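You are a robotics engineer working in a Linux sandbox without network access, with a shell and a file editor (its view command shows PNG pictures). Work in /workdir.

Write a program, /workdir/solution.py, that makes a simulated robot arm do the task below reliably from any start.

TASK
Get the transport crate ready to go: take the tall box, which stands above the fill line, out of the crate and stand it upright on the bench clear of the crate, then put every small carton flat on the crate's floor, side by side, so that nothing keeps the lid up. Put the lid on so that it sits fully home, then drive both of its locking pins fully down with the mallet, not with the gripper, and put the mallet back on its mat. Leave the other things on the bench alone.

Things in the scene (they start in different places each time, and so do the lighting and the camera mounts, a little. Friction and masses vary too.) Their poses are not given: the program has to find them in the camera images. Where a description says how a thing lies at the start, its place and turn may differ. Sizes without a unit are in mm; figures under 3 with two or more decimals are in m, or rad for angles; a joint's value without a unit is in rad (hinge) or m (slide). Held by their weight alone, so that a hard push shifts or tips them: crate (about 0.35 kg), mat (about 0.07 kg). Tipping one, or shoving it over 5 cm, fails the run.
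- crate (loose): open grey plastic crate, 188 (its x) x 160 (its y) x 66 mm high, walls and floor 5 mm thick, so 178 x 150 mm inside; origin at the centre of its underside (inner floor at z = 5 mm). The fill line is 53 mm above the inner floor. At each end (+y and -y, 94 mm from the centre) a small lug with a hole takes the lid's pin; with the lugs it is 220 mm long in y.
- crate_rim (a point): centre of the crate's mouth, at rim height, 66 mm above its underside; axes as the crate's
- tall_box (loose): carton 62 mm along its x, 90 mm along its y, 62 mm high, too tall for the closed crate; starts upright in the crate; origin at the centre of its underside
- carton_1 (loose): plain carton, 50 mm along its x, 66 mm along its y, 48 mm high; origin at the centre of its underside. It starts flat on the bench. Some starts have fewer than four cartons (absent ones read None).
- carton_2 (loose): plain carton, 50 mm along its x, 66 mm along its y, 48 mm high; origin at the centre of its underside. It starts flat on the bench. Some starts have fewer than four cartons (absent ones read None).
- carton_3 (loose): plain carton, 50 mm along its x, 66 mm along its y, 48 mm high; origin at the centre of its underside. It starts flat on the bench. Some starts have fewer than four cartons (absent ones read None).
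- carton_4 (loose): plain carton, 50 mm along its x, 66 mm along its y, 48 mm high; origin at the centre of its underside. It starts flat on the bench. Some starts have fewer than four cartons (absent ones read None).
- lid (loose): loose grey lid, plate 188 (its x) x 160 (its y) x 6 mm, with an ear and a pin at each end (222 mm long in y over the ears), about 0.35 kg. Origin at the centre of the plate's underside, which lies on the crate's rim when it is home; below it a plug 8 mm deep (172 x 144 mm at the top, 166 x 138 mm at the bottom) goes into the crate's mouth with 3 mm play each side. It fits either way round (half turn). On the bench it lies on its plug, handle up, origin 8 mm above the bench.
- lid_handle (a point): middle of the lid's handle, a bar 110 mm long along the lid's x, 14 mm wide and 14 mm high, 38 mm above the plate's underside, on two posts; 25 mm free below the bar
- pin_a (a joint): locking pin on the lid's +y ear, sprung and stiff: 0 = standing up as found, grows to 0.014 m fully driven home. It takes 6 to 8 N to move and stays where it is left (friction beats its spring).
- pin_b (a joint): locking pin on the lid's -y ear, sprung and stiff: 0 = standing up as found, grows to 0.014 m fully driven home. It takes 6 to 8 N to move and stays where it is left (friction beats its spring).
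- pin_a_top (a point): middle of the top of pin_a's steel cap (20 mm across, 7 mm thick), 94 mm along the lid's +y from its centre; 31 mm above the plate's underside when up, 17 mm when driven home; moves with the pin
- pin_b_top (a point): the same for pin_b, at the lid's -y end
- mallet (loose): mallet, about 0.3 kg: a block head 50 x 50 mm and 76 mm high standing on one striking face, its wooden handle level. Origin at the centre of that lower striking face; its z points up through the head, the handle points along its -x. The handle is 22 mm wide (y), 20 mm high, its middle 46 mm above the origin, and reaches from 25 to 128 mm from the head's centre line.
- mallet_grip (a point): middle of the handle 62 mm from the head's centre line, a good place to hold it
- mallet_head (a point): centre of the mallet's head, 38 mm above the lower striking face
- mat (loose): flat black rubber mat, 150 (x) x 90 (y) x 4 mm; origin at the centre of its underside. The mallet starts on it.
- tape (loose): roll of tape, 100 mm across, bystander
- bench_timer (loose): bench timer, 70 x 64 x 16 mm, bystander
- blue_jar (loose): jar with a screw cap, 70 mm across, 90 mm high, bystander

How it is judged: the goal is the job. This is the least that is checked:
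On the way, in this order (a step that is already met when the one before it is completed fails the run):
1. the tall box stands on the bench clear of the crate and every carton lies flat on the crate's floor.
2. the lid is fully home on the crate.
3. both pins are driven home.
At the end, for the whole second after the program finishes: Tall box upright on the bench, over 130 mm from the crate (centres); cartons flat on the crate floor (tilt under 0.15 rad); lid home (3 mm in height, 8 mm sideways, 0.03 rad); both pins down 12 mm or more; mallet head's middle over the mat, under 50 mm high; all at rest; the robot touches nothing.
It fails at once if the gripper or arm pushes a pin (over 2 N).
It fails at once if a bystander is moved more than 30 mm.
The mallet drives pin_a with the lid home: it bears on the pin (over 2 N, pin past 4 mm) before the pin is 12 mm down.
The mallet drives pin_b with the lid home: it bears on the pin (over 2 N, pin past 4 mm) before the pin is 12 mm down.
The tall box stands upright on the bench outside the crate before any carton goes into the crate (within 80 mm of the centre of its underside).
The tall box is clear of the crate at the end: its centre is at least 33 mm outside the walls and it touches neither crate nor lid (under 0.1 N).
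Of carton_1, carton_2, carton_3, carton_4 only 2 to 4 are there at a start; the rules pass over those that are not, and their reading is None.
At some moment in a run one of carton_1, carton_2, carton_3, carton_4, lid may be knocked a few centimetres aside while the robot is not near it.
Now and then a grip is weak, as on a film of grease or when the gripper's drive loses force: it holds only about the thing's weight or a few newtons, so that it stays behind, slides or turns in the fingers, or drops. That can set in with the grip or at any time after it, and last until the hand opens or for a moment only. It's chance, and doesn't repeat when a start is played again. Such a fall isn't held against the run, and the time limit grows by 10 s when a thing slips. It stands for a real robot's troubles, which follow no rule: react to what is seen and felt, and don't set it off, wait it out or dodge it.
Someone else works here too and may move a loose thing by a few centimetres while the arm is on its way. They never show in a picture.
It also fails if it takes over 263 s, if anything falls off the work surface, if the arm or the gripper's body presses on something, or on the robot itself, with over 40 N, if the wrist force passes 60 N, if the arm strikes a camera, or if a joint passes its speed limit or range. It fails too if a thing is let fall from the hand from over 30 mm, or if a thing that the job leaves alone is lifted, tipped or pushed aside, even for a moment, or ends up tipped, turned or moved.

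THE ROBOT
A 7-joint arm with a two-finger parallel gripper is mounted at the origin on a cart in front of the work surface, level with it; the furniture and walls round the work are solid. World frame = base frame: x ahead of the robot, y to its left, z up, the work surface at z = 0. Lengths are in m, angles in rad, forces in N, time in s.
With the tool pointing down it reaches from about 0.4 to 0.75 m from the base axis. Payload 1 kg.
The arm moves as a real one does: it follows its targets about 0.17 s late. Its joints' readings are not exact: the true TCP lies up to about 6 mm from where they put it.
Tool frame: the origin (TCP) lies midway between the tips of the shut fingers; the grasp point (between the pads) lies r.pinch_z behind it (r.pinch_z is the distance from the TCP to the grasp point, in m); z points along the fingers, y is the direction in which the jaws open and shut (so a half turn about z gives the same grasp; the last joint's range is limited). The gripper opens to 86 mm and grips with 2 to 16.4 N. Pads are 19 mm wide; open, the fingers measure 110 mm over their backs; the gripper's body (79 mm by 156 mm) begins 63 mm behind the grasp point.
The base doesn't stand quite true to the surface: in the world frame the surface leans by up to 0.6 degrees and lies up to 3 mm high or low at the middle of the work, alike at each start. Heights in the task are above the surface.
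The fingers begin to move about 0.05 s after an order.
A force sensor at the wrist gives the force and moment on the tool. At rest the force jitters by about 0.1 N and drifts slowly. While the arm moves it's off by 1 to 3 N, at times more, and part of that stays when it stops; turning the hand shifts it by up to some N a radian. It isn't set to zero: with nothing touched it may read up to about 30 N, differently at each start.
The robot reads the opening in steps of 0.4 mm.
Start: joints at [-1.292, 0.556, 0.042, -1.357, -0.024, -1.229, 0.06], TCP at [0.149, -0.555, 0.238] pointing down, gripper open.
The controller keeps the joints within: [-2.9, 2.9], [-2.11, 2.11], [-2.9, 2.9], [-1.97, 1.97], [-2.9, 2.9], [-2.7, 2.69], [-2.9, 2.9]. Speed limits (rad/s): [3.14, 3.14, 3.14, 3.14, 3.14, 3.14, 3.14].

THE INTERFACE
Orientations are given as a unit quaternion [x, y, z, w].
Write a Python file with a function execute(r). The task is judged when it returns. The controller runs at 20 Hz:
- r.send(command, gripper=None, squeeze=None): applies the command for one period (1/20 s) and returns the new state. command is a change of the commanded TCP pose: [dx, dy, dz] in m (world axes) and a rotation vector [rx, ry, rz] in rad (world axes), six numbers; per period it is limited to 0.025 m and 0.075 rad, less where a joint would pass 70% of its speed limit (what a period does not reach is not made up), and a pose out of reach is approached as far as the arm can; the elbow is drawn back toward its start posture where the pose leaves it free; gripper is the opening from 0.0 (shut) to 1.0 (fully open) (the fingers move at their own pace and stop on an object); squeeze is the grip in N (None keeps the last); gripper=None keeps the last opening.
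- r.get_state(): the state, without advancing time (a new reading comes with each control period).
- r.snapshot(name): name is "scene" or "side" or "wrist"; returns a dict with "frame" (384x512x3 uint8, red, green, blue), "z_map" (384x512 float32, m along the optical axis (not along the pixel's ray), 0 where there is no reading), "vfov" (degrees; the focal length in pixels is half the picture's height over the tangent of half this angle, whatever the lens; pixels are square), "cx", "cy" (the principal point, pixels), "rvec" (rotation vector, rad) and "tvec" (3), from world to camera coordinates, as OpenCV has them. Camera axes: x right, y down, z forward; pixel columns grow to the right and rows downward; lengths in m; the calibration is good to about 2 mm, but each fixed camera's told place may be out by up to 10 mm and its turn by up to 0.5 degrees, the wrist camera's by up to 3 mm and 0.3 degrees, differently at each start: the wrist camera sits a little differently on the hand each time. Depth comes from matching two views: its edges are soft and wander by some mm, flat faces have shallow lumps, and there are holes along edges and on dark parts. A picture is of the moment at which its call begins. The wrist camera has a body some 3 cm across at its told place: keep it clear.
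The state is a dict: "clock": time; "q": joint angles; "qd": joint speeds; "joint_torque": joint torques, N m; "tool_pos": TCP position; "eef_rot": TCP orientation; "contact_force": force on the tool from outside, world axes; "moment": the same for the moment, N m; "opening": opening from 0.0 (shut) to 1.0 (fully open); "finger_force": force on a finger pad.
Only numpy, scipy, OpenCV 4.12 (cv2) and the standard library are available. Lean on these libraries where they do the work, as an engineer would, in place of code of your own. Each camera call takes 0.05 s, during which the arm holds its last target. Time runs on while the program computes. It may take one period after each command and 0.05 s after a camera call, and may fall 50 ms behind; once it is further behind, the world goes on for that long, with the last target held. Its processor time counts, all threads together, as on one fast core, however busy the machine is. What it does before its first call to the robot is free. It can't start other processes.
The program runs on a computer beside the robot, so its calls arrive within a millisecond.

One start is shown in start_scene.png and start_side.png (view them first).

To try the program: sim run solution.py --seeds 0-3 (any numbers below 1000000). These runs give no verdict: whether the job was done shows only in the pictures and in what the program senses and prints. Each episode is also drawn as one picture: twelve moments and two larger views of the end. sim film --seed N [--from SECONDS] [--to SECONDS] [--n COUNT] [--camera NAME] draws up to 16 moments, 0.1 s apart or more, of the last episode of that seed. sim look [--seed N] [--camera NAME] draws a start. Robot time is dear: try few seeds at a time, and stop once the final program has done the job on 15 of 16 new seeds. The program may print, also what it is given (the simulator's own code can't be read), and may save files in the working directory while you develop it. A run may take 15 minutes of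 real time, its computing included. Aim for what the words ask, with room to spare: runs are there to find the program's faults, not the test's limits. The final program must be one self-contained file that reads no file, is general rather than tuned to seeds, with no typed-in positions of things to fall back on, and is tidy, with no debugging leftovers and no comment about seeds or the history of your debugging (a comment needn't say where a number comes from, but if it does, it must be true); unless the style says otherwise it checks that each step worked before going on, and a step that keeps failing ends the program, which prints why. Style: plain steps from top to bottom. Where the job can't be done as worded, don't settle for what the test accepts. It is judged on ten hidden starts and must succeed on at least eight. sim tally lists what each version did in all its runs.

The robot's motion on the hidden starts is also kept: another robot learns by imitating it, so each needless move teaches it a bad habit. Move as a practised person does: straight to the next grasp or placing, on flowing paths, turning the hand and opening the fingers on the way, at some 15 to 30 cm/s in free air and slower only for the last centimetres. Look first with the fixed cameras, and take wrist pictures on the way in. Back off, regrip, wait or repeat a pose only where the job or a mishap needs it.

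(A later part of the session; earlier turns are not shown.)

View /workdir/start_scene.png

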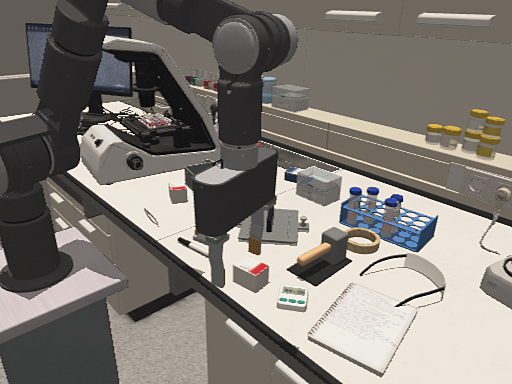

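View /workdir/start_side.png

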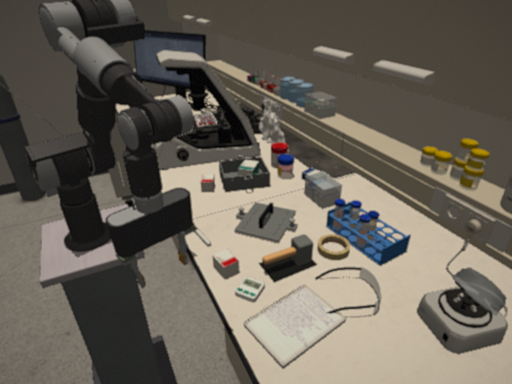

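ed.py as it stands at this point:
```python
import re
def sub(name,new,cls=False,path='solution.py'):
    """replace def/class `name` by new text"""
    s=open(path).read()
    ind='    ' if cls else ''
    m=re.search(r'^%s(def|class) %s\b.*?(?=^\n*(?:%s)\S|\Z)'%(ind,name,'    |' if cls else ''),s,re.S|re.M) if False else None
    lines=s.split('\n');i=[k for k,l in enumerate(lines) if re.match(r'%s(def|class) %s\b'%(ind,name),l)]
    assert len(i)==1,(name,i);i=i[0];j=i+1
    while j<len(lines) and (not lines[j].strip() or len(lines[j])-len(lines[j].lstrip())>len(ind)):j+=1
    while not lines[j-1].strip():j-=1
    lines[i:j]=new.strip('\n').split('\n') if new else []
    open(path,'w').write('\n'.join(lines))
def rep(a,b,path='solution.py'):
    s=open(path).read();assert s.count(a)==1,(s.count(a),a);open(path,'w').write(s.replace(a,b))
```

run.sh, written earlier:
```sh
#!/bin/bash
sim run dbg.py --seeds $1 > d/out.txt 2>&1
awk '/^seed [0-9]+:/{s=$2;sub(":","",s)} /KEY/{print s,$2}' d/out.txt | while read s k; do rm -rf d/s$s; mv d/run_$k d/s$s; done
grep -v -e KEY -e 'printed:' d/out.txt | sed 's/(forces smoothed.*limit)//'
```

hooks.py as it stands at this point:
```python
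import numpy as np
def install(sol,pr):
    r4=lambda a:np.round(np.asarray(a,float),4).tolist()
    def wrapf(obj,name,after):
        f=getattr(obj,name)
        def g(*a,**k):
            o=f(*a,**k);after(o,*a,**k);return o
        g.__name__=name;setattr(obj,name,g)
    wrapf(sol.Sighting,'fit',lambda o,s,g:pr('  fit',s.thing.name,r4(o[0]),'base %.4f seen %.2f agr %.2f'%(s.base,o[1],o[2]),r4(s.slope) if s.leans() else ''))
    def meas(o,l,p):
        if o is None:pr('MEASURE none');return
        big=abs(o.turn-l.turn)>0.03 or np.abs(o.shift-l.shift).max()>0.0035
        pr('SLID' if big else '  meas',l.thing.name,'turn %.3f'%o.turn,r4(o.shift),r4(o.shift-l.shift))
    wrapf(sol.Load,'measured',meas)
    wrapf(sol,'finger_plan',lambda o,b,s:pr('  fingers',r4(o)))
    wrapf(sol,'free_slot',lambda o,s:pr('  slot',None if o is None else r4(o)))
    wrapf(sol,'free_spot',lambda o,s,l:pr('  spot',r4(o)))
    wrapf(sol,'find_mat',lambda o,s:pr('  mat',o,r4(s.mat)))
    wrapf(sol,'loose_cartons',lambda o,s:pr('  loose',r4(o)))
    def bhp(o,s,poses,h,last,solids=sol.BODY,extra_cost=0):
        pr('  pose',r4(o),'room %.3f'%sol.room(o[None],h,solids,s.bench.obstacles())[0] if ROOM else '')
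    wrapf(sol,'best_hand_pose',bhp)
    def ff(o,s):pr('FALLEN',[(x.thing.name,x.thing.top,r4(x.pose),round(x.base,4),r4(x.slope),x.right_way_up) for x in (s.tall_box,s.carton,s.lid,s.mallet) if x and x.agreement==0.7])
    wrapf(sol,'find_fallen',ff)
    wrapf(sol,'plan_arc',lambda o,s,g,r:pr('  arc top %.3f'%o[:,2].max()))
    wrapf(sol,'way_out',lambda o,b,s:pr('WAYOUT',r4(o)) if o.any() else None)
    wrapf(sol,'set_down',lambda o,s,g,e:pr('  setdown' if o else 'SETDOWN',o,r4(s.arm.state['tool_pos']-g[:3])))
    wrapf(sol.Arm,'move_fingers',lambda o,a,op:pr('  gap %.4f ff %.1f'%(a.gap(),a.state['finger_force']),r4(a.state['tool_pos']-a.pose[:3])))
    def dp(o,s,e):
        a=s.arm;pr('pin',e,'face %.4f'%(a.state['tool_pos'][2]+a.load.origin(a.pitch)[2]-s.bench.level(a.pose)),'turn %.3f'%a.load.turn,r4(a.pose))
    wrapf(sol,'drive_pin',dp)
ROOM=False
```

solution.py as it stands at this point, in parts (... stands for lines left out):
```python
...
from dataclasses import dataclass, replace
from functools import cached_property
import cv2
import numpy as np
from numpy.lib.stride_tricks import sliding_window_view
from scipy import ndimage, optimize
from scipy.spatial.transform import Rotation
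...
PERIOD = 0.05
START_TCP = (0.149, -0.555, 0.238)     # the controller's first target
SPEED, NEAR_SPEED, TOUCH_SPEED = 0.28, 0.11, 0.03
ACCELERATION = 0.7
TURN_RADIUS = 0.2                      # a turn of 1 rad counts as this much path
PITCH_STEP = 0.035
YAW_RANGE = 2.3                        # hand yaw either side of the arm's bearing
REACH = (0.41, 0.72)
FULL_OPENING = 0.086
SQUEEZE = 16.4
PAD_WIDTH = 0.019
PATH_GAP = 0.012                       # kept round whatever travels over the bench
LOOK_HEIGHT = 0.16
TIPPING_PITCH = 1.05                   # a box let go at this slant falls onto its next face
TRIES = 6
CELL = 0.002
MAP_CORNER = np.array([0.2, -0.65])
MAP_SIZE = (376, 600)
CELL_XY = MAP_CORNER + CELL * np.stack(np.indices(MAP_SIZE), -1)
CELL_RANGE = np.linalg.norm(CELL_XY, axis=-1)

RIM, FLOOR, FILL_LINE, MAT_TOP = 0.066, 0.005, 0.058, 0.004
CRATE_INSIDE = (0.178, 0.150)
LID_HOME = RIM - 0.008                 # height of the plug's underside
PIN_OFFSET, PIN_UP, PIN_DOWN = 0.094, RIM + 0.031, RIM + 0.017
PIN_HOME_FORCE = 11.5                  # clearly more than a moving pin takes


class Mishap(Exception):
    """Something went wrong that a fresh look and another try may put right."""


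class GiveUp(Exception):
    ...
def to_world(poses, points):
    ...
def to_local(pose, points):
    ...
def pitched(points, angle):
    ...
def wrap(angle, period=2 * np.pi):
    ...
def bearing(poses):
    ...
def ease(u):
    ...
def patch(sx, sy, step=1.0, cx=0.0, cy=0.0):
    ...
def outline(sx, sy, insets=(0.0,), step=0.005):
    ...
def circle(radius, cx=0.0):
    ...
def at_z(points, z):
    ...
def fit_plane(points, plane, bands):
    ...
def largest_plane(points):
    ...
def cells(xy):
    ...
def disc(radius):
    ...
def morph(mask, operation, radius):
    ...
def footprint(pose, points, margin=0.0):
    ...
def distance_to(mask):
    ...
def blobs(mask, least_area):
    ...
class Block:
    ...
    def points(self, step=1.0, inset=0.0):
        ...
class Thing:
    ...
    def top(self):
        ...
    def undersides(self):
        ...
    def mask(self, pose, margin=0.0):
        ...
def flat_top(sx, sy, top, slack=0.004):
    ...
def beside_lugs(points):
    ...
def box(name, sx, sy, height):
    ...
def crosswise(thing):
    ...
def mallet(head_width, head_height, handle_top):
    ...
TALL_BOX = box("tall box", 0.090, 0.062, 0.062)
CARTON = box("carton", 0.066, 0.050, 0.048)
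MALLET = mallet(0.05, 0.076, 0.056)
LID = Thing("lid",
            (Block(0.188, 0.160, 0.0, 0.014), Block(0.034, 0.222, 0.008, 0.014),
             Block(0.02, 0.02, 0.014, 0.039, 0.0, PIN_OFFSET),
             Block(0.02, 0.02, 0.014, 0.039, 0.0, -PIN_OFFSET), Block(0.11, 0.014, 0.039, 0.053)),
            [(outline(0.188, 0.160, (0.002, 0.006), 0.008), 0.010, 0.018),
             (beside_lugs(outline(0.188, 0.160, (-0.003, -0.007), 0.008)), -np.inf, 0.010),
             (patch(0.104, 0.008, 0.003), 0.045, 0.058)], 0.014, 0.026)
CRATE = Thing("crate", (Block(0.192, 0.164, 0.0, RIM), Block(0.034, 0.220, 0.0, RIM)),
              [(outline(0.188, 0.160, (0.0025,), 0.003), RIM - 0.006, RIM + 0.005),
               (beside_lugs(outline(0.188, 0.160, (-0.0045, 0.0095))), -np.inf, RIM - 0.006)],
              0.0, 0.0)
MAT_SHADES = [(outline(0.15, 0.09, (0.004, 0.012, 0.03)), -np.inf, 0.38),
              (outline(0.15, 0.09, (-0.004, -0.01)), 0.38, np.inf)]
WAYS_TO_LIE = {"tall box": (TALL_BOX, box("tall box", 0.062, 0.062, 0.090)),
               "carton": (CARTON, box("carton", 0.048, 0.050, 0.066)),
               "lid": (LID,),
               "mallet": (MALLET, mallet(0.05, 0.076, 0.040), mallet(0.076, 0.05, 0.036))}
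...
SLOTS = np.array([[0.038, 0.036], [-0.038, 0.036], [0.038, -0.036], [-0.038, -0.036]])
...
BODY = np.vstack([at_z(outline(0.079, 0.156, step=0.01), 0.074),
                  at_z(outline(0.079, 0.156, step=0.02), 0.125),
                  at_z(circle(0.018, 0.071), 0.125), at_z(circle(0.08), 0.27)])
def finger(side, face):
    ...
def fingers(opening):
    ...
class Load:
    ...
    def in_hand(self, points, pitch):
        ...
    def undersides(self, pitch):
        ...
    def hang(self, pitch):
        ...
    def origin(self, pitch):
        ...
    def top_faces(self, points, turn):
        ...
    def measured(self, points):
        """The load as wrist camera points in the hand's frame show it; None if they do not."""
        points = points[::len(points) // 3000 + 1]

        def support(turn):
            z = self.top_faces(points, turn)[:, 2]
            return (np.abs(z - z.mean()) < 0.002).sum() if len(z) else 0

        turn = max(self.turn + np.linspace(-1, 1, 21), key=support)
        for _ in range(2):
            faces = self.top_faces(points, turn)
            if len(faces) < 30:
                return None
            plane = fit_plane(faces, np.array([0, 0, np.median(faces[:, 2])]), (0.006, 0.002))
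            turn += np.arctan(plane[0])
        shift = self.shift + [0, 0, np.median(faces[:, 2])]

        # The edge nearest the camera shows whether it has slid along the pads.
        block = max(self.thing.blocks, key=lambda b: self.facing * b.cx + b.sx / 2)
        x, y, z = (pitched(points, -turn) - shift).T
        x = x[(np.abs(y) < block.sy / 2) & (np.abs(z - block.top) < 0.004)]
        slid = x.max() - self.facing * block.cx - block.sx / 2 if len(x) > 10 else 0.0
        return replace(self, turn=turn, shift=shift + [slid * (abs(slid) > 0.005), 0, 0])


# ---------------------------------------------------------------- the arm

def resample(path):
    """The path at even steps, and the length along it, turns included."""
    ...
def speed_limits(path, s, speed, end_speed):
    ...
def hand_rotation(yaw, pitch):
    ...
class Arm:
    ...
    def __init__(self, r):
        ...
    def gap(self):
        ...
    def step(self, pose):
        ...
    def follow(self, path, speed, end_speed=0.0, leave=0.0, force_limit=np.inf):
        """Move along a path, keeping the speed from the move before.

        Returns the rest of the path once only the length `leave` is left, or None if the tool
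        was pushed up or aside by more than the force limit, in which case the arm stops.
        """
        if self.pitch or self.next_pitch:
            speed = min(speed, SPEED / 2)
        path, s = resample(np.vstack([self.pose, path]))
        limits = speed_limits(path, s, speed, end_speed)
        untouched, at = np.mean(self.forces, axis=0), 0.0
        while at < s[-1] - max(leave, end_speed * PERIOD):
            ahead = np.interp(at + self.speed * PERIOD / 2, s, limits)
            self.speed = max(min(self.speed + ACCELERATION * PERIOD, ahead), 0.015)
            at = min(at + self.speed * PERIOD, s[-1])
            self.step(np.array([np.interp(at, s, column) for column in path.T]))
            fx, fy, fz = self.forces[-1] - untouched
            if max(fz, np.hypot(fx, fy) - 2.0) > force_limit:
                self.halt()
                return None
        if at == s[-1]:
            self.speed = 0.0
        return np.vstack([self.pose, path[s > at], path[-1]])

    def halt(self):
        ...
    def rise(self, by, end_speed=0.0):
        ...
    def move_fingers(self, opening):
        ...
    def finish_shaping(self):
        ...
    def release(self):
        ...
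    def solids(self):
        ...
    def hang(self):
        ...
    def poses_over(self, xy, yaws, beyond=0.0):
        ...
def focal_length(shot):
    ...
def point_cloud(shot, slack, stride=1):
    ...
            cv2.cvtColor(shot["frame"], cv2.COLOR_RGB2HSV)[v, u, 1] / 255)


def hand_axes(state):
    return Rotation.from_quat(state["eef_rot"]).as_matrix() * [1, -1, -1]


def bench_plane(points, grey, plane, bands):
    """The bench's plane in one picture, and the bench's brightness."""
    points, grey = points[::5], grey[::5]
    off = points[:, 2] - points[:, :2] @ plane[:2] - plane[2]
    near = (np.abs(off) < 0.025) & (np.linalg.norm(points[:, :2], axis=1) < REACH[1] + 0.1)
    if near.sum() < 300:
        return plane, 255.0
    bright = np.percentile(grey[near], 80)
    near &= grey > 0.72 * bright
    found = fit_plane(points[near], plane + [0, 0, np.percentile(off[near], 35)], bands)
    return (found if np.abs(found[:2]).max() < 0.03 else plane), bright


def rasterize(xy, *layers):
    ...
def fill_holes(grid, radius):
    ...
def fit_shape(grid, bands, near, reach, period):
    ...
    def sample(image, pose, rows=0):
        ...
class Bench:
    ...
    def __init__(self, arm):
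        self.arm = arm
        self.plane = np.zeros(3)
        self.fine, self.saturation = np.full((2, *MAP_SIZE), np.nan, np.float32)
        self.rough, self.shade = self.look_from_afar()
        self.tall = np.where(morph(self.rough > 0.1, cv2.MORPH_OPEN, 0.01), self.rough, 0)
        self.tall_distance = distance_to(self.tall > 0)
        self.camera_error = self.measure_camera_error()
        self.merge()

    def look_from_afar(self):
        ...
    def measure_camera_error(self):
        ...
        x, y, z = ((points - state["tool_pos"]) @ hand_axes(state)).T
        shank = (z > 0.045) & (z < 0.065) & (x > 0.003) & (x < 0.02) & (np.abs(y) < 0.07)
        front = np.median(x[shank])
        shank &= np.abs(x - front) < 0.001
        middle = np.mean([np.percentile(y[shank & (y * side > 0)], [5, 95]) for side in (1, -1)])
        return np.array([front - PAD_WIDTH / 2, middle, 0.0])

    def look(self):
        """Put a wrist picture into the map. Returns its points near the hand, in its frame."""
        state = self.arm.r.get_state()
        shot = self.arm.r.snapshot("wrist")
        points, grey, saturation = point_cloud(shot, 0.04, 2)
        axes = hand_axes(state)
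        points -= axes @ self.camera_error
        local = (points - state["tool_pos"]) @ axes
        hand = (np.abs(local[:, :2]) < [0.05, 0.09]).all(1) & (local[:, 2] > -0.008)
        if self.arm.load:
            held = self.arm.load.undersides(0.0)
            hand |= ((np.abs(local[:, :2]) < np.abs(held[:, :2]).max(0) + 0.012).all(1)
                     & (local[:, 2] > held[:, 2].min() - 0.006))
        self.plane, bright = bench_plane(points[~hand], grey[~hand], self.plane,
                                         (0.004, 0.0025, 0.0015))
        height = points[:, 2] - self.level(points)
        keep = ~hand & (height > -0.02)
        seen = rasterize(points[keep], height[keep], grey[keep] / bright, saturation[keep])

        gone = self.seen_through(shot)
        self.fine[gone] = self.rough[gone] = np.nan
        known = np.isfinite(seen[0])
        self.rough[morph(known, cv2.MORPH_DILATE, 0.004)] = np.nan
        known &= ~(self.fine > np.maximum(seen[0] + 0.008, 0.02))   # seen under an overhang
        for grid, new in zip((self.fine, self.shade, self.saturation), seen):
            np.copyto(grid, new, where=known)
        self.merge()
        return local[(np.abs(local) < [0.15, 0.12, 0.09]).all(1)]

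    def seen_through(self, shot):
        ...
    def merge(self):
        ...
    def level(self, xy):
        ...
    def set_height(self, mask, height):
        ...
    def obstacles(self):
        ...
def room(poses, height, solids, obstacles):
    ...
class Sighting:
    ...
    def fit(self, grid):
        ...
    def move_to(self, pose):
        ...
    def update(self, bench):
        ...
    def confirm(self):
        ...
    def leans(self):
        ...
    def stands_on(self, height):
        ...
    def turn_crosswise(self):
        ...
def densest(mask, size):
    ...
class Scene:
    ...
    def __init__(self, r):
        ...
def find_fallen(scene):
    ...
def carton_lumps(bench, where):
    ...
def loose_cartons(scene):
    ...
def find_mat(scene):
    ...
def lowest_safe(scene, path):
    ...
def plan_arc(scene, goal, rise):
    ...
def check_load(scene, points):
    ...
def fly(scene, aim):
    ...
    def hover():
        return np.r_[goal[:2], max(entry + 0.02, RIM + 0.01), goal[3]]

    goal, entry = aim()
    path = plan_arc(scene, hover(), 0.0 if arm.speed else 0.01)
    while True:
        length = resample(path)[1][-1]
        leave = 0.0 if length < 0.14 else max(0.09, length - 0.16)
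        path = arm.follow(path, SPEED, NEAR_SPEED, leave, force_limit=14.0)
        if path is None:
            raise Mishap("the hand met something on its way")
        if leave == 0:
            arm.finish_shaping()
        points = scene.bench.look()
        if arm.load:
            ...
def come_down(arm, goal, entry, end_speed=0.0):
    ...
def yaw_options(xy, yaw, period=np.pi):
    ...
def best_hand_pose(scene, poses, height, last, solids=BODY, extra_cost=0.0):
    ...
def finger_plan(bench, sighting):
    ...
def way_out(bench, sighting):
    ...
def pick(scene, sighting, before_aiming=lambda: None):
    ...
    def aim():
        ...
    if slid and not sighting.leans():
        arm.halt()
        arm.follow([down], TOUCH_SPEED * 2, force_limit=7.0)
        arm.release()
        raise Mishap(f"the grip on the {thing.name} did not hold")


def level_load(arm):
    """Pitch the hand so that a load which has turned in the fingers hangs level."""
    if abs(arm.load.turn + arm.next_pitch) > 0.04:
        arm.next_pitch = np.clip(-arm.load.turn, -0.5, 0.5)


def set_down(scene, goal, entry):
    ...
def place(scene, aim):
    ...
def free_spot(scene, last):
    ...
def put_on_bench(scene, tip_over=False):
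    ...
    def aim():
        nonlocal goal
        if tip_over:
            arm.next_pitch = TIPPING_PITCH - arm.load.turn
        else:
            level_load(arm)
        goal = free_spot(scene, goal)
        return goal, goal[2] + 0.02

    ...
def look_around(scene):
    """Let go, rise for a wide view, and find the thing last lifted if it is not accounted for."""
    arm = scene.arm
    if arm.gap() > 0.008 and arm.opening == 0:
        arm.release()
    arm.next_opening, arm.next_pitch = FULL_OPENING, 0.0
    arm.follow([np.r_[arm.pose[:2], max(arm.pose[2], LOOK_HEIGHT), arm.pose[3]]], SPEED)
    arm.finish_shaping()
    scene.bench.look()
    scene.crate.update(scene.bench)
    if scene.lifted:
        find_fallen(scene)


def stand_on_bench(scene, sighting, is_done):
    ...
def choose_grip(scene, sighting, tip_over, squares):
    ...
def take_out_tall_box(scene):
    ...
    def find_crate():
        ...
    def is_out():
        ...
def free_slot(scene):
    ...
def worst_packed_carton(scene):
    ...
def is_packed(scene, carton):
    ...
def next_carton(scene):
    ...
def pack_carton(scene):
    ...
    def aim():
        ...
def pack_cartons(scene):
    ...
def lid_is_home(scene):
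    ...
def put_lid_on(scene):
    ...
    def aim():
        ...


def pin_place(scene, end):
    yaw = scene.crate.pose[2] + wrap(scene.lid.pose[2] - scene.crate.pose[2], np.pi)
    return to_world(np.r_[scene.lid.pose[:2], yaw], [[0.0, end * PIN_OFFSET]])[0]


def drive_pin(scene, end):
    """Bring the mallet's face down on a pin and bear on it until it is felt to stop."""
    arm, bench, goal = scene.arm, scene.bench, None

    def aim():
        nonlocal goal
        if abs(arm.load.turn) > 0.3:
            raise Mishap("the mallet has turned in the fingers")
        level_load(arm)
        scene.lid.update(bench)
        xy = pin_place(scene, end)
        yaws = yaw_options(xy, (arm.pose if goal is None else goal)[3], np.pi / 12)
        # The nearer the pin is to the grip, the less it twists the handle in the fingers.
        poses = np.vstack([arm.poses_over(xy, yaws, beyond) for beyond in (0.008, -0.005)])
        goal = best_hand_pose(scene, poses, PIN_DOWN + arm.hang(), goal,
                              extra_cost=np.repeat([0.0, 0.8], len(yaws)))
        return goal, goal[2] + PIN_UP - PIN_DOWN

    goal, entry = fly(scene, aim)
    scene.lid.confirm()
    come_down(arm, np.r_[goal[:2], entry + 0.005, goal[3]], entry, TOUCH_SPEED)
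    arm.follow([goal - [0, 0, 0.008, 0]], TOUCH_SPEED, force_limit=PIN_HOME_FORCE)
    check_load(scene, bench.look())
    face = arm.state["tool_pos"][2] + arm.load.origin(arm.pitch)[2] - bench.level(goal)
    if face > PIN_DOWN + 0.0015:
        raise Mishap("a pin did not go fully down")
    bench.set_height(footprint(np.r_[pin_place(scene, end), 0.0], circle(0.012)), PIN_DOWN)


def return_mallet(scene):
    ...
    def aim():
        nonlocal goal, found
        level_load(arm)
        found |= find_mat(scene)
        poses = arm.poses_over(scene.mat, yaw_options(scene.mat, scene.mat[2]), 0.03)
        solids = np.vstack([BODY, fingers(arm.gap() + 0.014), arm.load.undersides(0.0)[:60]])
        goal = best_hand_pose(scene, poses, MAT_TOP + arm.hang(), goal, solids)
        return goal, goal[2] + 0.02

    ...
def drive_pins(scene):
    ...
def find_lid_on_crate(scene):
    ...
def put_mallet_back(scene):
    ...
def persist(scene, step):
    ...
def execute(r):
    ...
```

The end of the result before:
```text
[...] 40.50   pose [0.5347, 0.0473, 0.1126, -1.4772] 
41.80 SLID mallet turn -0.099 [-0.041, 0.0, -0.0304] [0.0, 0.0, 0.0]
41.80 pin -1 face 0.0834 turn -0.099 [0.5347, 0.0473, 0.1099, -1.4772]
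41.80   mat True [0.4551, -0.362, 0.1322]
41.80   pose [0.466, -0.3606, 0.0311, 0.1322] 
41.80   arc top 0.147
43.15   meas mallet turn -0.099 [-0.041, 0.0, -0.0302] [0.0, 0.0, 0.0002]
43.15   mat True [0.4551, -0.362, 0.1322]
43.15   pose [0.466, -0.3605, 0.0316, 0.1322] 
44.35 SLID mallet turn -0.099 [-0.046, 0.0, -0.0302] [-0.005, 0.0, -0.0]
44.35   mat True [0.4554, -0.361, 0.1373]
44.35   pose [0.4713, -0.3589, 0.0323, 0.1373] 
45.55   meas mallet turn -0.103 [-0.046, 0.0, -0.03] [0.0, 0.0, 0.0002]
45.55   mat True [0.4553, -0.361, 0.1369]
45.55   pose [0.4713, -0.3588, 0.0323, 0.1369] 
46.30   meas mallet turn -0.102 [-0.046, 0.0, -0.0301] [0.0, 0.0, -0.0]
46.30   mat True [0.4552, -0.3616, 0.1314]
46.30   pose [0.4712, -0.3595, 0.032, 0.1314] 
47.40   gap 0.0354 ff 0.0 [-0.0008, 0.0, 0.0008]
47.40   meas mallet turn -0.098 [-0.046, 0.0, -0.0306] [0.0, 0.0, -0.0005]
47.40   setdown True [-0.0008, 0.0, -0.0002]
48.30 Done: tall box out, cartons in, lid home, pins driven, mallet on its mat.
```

```bash
cd /workdir; cat > e1.py <<'E'
from ed import *
rep('''        # The edge nearest the camera shows whether it has slid along the pads.
        block = max(self.thing.blocks, key=lambda b: self.facing * b.cx + b.sx / 2)
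        x, y, z = (pitched(points, -turn) - shift).T
        x = x[(np.abs(y) < block.sy / 2) & (np.abs(z - block.top) < 0.004)]
        slid = x.max() - self.facing * block.cx - block.sx / 2 if len(x) > 10 else 0.0
        return replace(self, turn=turn, shift=shift + [slid * (abs(slid) > 0.005), 0, 0])
''','''        # After a slip, the edge towards the camera shows how far it has moved along the pads.
        if abs(turn - self.turn) > 0.12 or abs(shift[2] - self.shift[2]) > 0.004:
            block = max(self.thing.blocks, key=lambda b: self.facing * b.cx + b.sx / 2)
            x, y, z = (pitched(points, -turn) - shift).T
            x -= self.facing * block.cx + block.sx / 2
            x = np.sort(x[(np.abs(y) < block.sy / 2) & (np.abs(z - block.top) < 0.003)
                          & (x > -0.035)])
            ends = x[np.diff(x, append=np.inf) > 0.005]
            if len(ends) and 0.003 < abs(ends[0]) < 0.03:
                shift[0] += ends[0]
        return replace(self, turn=turn, shift=shift)
''')
rep('''    def look(self):
        """Put a wrist picture into the map. Returns its points near the hand, in its frame."""
''','''    def look(self, wide=False):
        """Put a wrist picture into the map. Returns its points near the hand, in its frame.

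        A wide view also renews the bench's plane, which takes up the arm's errors in height.
        """
''')
rep('''        self.plane, bright = bench_plane(points[~hand], grey[~hand], self.plane,
                                         (0.004, 0.0025, 0.0015))
''','''        if wide:
            bare = ~hand & ~(self.fine > 0.003)[cells(points)]
            self.plane, self.bright = bench_plane(points[bare], grey[bare], self.plane,
                                                  (0.004, 0.0025, 0.0015), self.bright)
''')
rep('grey[keep] / bright, saturation[keep])','grey[keep] / self.bright, saturation[keep])')
rep('''        self.plane = np.zeros(3)
''','''        self.plane, self.bright = np.zeros(3), 200.0
''')
rep('''def bench_plane(points, grey, plane, bands):
    """The bench's plane in one picture, and the bench's brightness."""''','''def bench_plane(points, grey, plane, bands, bright=200.0):
    """The bench's plane and brightness in one picture; the given ones if it shows too little."""''')
rep('return plane, 255.0','return plane, bright')
rep('''        points = scene.bench.look()
''','''        points = scene.bench.look(wide=True)
''')
rep('''    scene.bench.look()
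    scene.crate''','''    scene.bench.look(wide=True)
    scene.crate''')
rep('''        if self.pitch or self.next_pitch:
''','''        if max(abs(self.pitch), abs(self.next_pitch)) > 0.25:
''')
rep('if abs(arm.load.turn + arm.next_pitch) > 0.04:','if abs(arm.load.turn + arm.next_pitch) > slack:')
rep('def level_load(arm):','def level_load(arm, slack=0.04):')
rep('''        level_load(arm)
        scene.lid''','''        level_load(arm, 0.1)
        scene.lid''')
rep('''        level_load(arm)
        found |=''','''        level_load(arm, 0.15)
        found |=''')
rep('''        solids = np.vstack([BODY, fingers(arm.gap() + 0.014), arm.load.undersides(0.0)[:60]])
        goal = best_hand_pose(scene, poses, MAT_TOP + arm.hang(), goal, solids)''','''        goal = best_hand_pose(scene, poses, MAT_TOP + arm.hang(), goal,
                              load_over=footprint(scene.mat, patch(0.16, 0.1)))''')
sub('best_hand_pose','''
def best_hand_pose(scene, poses, height, last, load_over=None, extra_cost=0.0):
    """Of some hand poses (x, y, yaw), the one that leaves room and needs least turning.

    Given the area that the load is meant to come down on, its room elsewhere counts too.
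    """
    arm, obstacles = scene.arm, scene.bench.obstacles()
    spare = room(poses, height, pitched(BODY, arm.next_pitch), obstacles)
    if load_over is not None:
        spare = np.minimum(spare, room(poses, height + 0.008, arm.load.undersides(arm.next_pitch),
                                       np.where(load_over, 0, obstacles)))
    turning = np.abs(poses[:, 2] - (arm.pose if last is None else last)[3])
    cost = turning + 0.2 * np.abs(poses[:, 2] - bearing(poses)) + extra_cost
    x, y, yaw = poses[np.argmin(cost + 250 * np.maximum(0.022 - spare, 0))]
    return np.array([x, y, scene.bench.level([x, y]) + height, yaw])
''')
rep('''        poses = np.vstack([arm.poses_over(xy, yaws, beyond) for beyond in (0.008, -0.005)])
        goal = best_hand_pose(scene, poses, PIN_DOWN + arm.hang(), goal,
                              extra_cost=np.repeat([0.0, 0.8], len(yaws)))
''','''        poses = np.vstack([arm.poses_over(xy, yaws, beyond) for beyond in (0.009, 0.0, -0.009)])
        goal = best_hand_pose(scene, poses, PIN_DOWN + arm.hang(), goal,
                              LID.mask(scene.lid.pose, 0.006), np.repeat([0, 0.8, 2], len(yaws)))
''')
rep('''    arm.follow([goal - [0, 0, 0.008, 0]], TOUCH_SPEED, force_limit=PIN_HOME_FORCE)
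    check_load(scene, bench.look())
    face = arm.state["tool_pos"][2] + arm.load.origin(arm.pitch)[2] - bench.level(goal)
    if face > PIN_DOWN + 0.0015:
        raise Mishap("a pin did not go fully down")
    bench.set_height(footprint(np.r_[pin_place(scene, end), 0.0], circle(0.012)), PIN_DOWN)
''','''    if arm.follow([goal - [0, 0, 0.002, 0]], TOUCH_SPEED, TOUCH_SPEED, force_limit=15.0) is not None:
        for _ in range(2):
            arm.follow([goal - [0, 0, 0.009, 0]], TOUCH_SPEED, force_limit=PIN_STOP_FORCE)
            check_load(scene, bench.look())
            if face_height(scene, pin_place(scene, end)) < PIN_DOWN + 0.0012:
                bench.set_height(footprint(np.r_[pin_place(scene, end), 0], circle(0.012)), PIN_DOWN)
                return
    raise Mishap("a pin did not go fully down")
''')
rep('''def drive_pin(''','''def face_height(scene, pin):
    """Height of the mallet's lower face where it is lowest over a pin's cap."""
    arm = scene.arm
    x, _, z = arm.load.origin(arm.pitch)
    slope = np.tan(arm.load.turn + arm.pitch)
    z += slope * (to_local(arm.pose, pin)[0, 0] - x) - 0.01 * abs(slope)
    return arm.state["tool_pos"][2] + z - scene.bench.level(pin)


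def drive_pin(''')
rep('PIN_HOME_FORCE = 11.5                  # clearly more than a moving pin takes','PIN_STOP_FORCE = 2.5                   # rise in force that shows a moving pin has stopped')
E
python3 e1.py; python3 - <<'E'
import sys;sys.path.insert(0,'/workdir')
from ed import rep
p='/workdir/hooks.py'
rep("last,solids=sol.BODY,extra_cost=0):","last,*a,**k):",p);rep("h,solids,s.bench","h,sol.BODY,s.bench",p);rep("ROOM=False","ROOM=True",p)
rep("(a.state['tool_pos'][2]+a.load.origin(a.pitch)[2]-s.bench.level(a.pose))","sol.face_height(s,sol.pin_place(s,e))",p)
E
./run.sh 5-10; grep -h "room 0.0[01]" d/s{5,6,7,8,9,10}/log.txt | head -40
```

```text
seed 5: ran (56.1 s)
  peaks : {'wrist_N': 10.41, 'joint_speed': 0.41}; upsets: ['lid knocked at 54.6 s']
    49.15 SLID mallet turn 0.037 [0.041, 0.0, -0.0302] [0.0, 0.0, 0.0002]
    49.15 pin 1 face 0.0827 turn 0.037 [0.5731, -0.1646, 0.1112, -0.0271]
    51.75 SLID mallet turn 0.075 [0.041, 0.0, -0.0302] [0.0, 0.0, 0.0001]
    51.75 pin -1 face 0.0825 turn 0.075 [0.5516, -0.3519, 0.1091, -0.0271]
    54.00 SLID mallet turn 0.022 [0.041, 0.0, -0.0301] [0.0, 0.0, 0.0]
    54.80 Done: tall box out, cartons in, lid home, pins driven, mallet on its mat.
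seed 6: ran (54.27 s, 0.07 s of it while the program computed)
  peaks : {'wrist_N': 13.54, 'joint_speed': 0.33}; upsets: ['carton_1 knocked at 19.1 s']
    28.10 SLID carton turn 0.025 [-0.0, 0.0, -0.0261] [0.0, 0.0, -0.0065]
    29.50 SLID carton turn -0.007 [-0.0, 0.0, -0.0256] [0.0, 0.0, 0.0004]
    45.90 SLID mallet turn 0.028 [0.041, 0.0, -0.0306] [0.0, 0.0, 0.0002]
    45.90 pin 1 face 0.0820 turn 0.028 [0.5807, 0.1895, 0.1169, -0.1011]
    48.55 pin -1 face 0.0820 turn 0.053 [0.5677, 0.0018, 0.115, -0.1011]
    52.10 SLID mallet turn -0.008 [0.041, 0.0, -0.0305] [0.0, 0.0, 0.0002]
    52.90 Done: tall box out, cartons in, lid home, pins driven, mallet on its mat.
seed 7: ran (56.48 s, 0.07 s of it while the program computed)
  peaks : {'wrist_N': 12.8, 'joint_speed': 0.42}; upsets: ['carton_3 knocked at 29.2 s']
    49.15 SLID mallet turn 0.028 [0.041, 0.0, -0.0299] [0.0, 0.0, 0.0003]
    49.15 pin 1 face 0.0829 turn 0.028 [0.5412, -0.0767, 0.1132, 0.0574]
    51.75 pin -1 face 0.0826 turn 0.059 [0.5137, -0.2634, 0.1113, 0.0574]
    54.30 SLID mallet turn 0.005 [0.041, 0.0, -0.0297] [0.0, 0.0, 0.0002]
    55.10 Done: tall box out, cartons in, lid home, pins driven, mallet on its mat.
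seed 8: ran (49.52 s, 0.07 s of it while the program computed)
  peaks : {'wrist_N': 5.4, 'joint_speed': 0.39}; upsets: ['carton_1 was moved 16 mm at 9.8 s', 'carton_4 knocked at 15.1 s']
    42.75 42.8 s: the mallet is not lying as it was last seen
    43.85 43.9 s: the mallet is not lying as it was last seen
    44.95 45.0 s: the mallet is not lying as it was last seen
    46.00 46.0 s: the mallet is not lying as it was last seen
    47.05 47.0 s: the mallet is not lying as it was last seen
    48.10 48.1 s: the mallet is not lying as it was last seen
    48.10 Stopped: drive pins failed 6 times.
seed 9: ran (42.23 s, 0.13 s of it while the program computed)
  peaks : {'wrist_N': 12.29, 'joint_speed': 0.38}; upsets: ['carton_1 was moved 22 mm at 3.6 s', 'lid knocked at 37.9 s']
    34.15 SLID mallet turn 0.054 [0.041, 0.0, -0.0288] [0.0, 0.0, 0.0003]
    34.15 pin 1 face 0.0841 turn 0.054 [0.5507, -0.0849, 0.1112, -0.1213]
    36.70 SLID mallet turn 0.107 [0.041, 0.0, -0.0287] [0.0, 0.0, 0.0002]
    36.70 pin -1 face 0.0838 turn 0.107 [0.5738, -0.2708, 0.1087, -0.1213]
    39.05 SLID mallet turn 0.049 [0.041, 0.0, -0.027] [0.0, 0.0, 0.0016]
    39.05 SETDOWN False [0.0006, -0.0015, 0.0006]
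    40.05 FALLEN [('mallet', 0.076, [0.5339, -0.3632, -0.0606], np.float64(0.0046), [0.0, 0.0], True)]
    40.93 Done: tall box out, cartons in, lid home, pins driven, mallet on its mat.
seed 10: ran (65.7 s)
  peaks : {'wrist_N': 11.54, 'joint_speed': 0.38}; upsets: ['carton_3 knocked at 15.7 s']
    11.30 SLID carton turn 0.001 [0.0, 0.0, -0.0241] [0.0, 0.0, -0.0061]
    11.55 11.6 s: the carton slipped out of the fingers
    12.65 FALLEN [('carton', 0.048, [0.4756, -0.0013, -1.4625], np.float64(0.0002), [0.0, 0.0], np.True_)]
    57.25 SLID mallet turn 0.054 [0.041, 0.0, -0.0306] [0.0, 0.0, 0.0002]
    57.25 pin 1 face 0.0817 turn 0.054 [0.6022, 0.2387, 0.1132, 0.5884]
    59.90 pin -1 face 0.0819 turn 0.083 [0.5685, 0.0518, 0.111, 0.5884]
    63.60 SLID mallet turn 0.033 [0.041, 0.0, -0.0303] [0.0, 0.0, 0.0001]
    64.40 Done: tall box out, cartons in, lid home, pins driven, mallet on its mat.
seed 5 drawn, picture: /workdir/pics/film_37_5.png
seed 6 drawn, picture: /workdir/pics/film_37_6.png
seed 7 drawn, picture: /workdir/pics/film_37_7.png
seed 8 drawn, picture: /workdir/pics/film_37_8.png
seed 9 drawn, picture: /workdir/pics/film_37_9.png
seed 10 drawn, picture: /workdir/pics/film_37_10.png
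6 run
14.60   pose [0.4204, 0.1466, 0.0198, -1.2573] room 0.003
41.50   pose [0.534, 0.054, 0.0344, 0.1178] room 0.015
42.30   pose [0.534, 0.054, 0.0345, 0.1178] room 0.015
42.75   pose [0.534, 0.054, 0.0345, 0.1178] room 0.014
43.35   pose [0.534, 0.054, 0.0345, 0.1178] room 0.014
43.85   pose [0.534, 0.054, 0.0345, 0.1178] room 0.014
44.50   pose [0.534, 0.054, 0.0345, 0.1178] room 0.014
44.95   pose [0.534, 0.054, 0.0345, 0.1178] room 0.014
45.55   pose [0.534, 0.054, 0.0345, 0.1178] room 0.014
46.00   pose [0.534, 0.054, 0.0345, 0.1178] room 0.013
46.60   pose [0.534, 0.054, 0.0345, 0.1178] room 0.013
47.05   pose [0.534, 0.054, 0.0345, 0.1178] room 0.013
47.65   pose [0.534, 0.054, 0.0345, 0.1178] room 0.013
48.10   pose [0.534, 0.054, 0.0345, 0.1178] room 0.013
```

```bash
cd /workdir; python3 - <<'E'
import cv2,numpy as np
ims=[cv2.imread('pics/film_37_%d.png'%s)[675:] for s in (5,9,10,7)]
cv2.imwrite('a.png',np.vstack(ims))
E
grep -A6 "^3[6-9].*fit lid" d/s9/log.txt | head -30; grep "fit lid" d/s9/log.txt | tail -4; grep -B12 -A3 "room 0.003" d/s*/log.txt | cut -c1-150
```

View /workdir/a.png

```text
32.95   fit lid [0.595, -0.1819, 0.1327] base 0.0580 seen 0.98 agr 0.97 
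34.15   fit lid [0.5948, -0.1818, 0.1368] base 0.0580 seen 0.99 agr 0.97 
35.05   fit lid [0.5948, -0.1819, 0.1365] base 0.0580 seen 0.97 agr 0.97 
35.50   fit lid [0.5948, -0.1818, 0.136] base 0.0580 seen 0.99 agr 0.96 
d/s8/log.txt-13.05   slot [0.026, -0.032]
d/s8/log.txt-13.05   pose [0.6186, 0.1349, 0.0255, -1.4346] room 0.088
d/s8/log.txt-14.60   gap 0.0635 ff 0.0 [0.0001, -0.0005, 0.0007]
d/s8/log.txt-14.60   meas carton turn -0.005 [0.0, 0.0, -0.0181] [0.0, 0.0, 0.0003]
d/s8/log.txt-14.60   setdown True [0.0001, -0.0005, -0.0003]
d/s8/log.txt-14.60   loose [[0.4195, 0.1496], [0.4466, -0.238], [0.4115, -0.1195]]
d/s8/log.txt-14.60   slot [-0.046, -0.036]
d/s8/log.txt-14.60   fit carton [0.4204, 0.1466, -1.2575] base 0.0000 seen 1.00 agr 0.94 
d/s8/log.txt-14.60   fingers [0.074, 0.0, 0.012]
d/s8/log.txt-14.60   fingers [0.074, 0.0, 0.012]
d/s8/log.txt-14.60   fit carton [0.4204, 0.1466, -1.2573] base 0.0000 seen 1.00 agr 0.94 
d/s8/log.txt-14.60   fingers [0.074, 0.0, 0.012]
d/s8/log.txt:14.60   pose [0.4204, 0.1466, 0.0198, -1.2573] room 0.003
d/s8/log.txt-14.60   arc top 0.103
d/s8/log.txt-15.55   fit carton [0.4207, 0.1465, -1.2617] base 0.0000 seen 1.00 agr 0.95 
d/s8/log.txt-15.55   fingers [0.074, 0.0, 0.012]
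```

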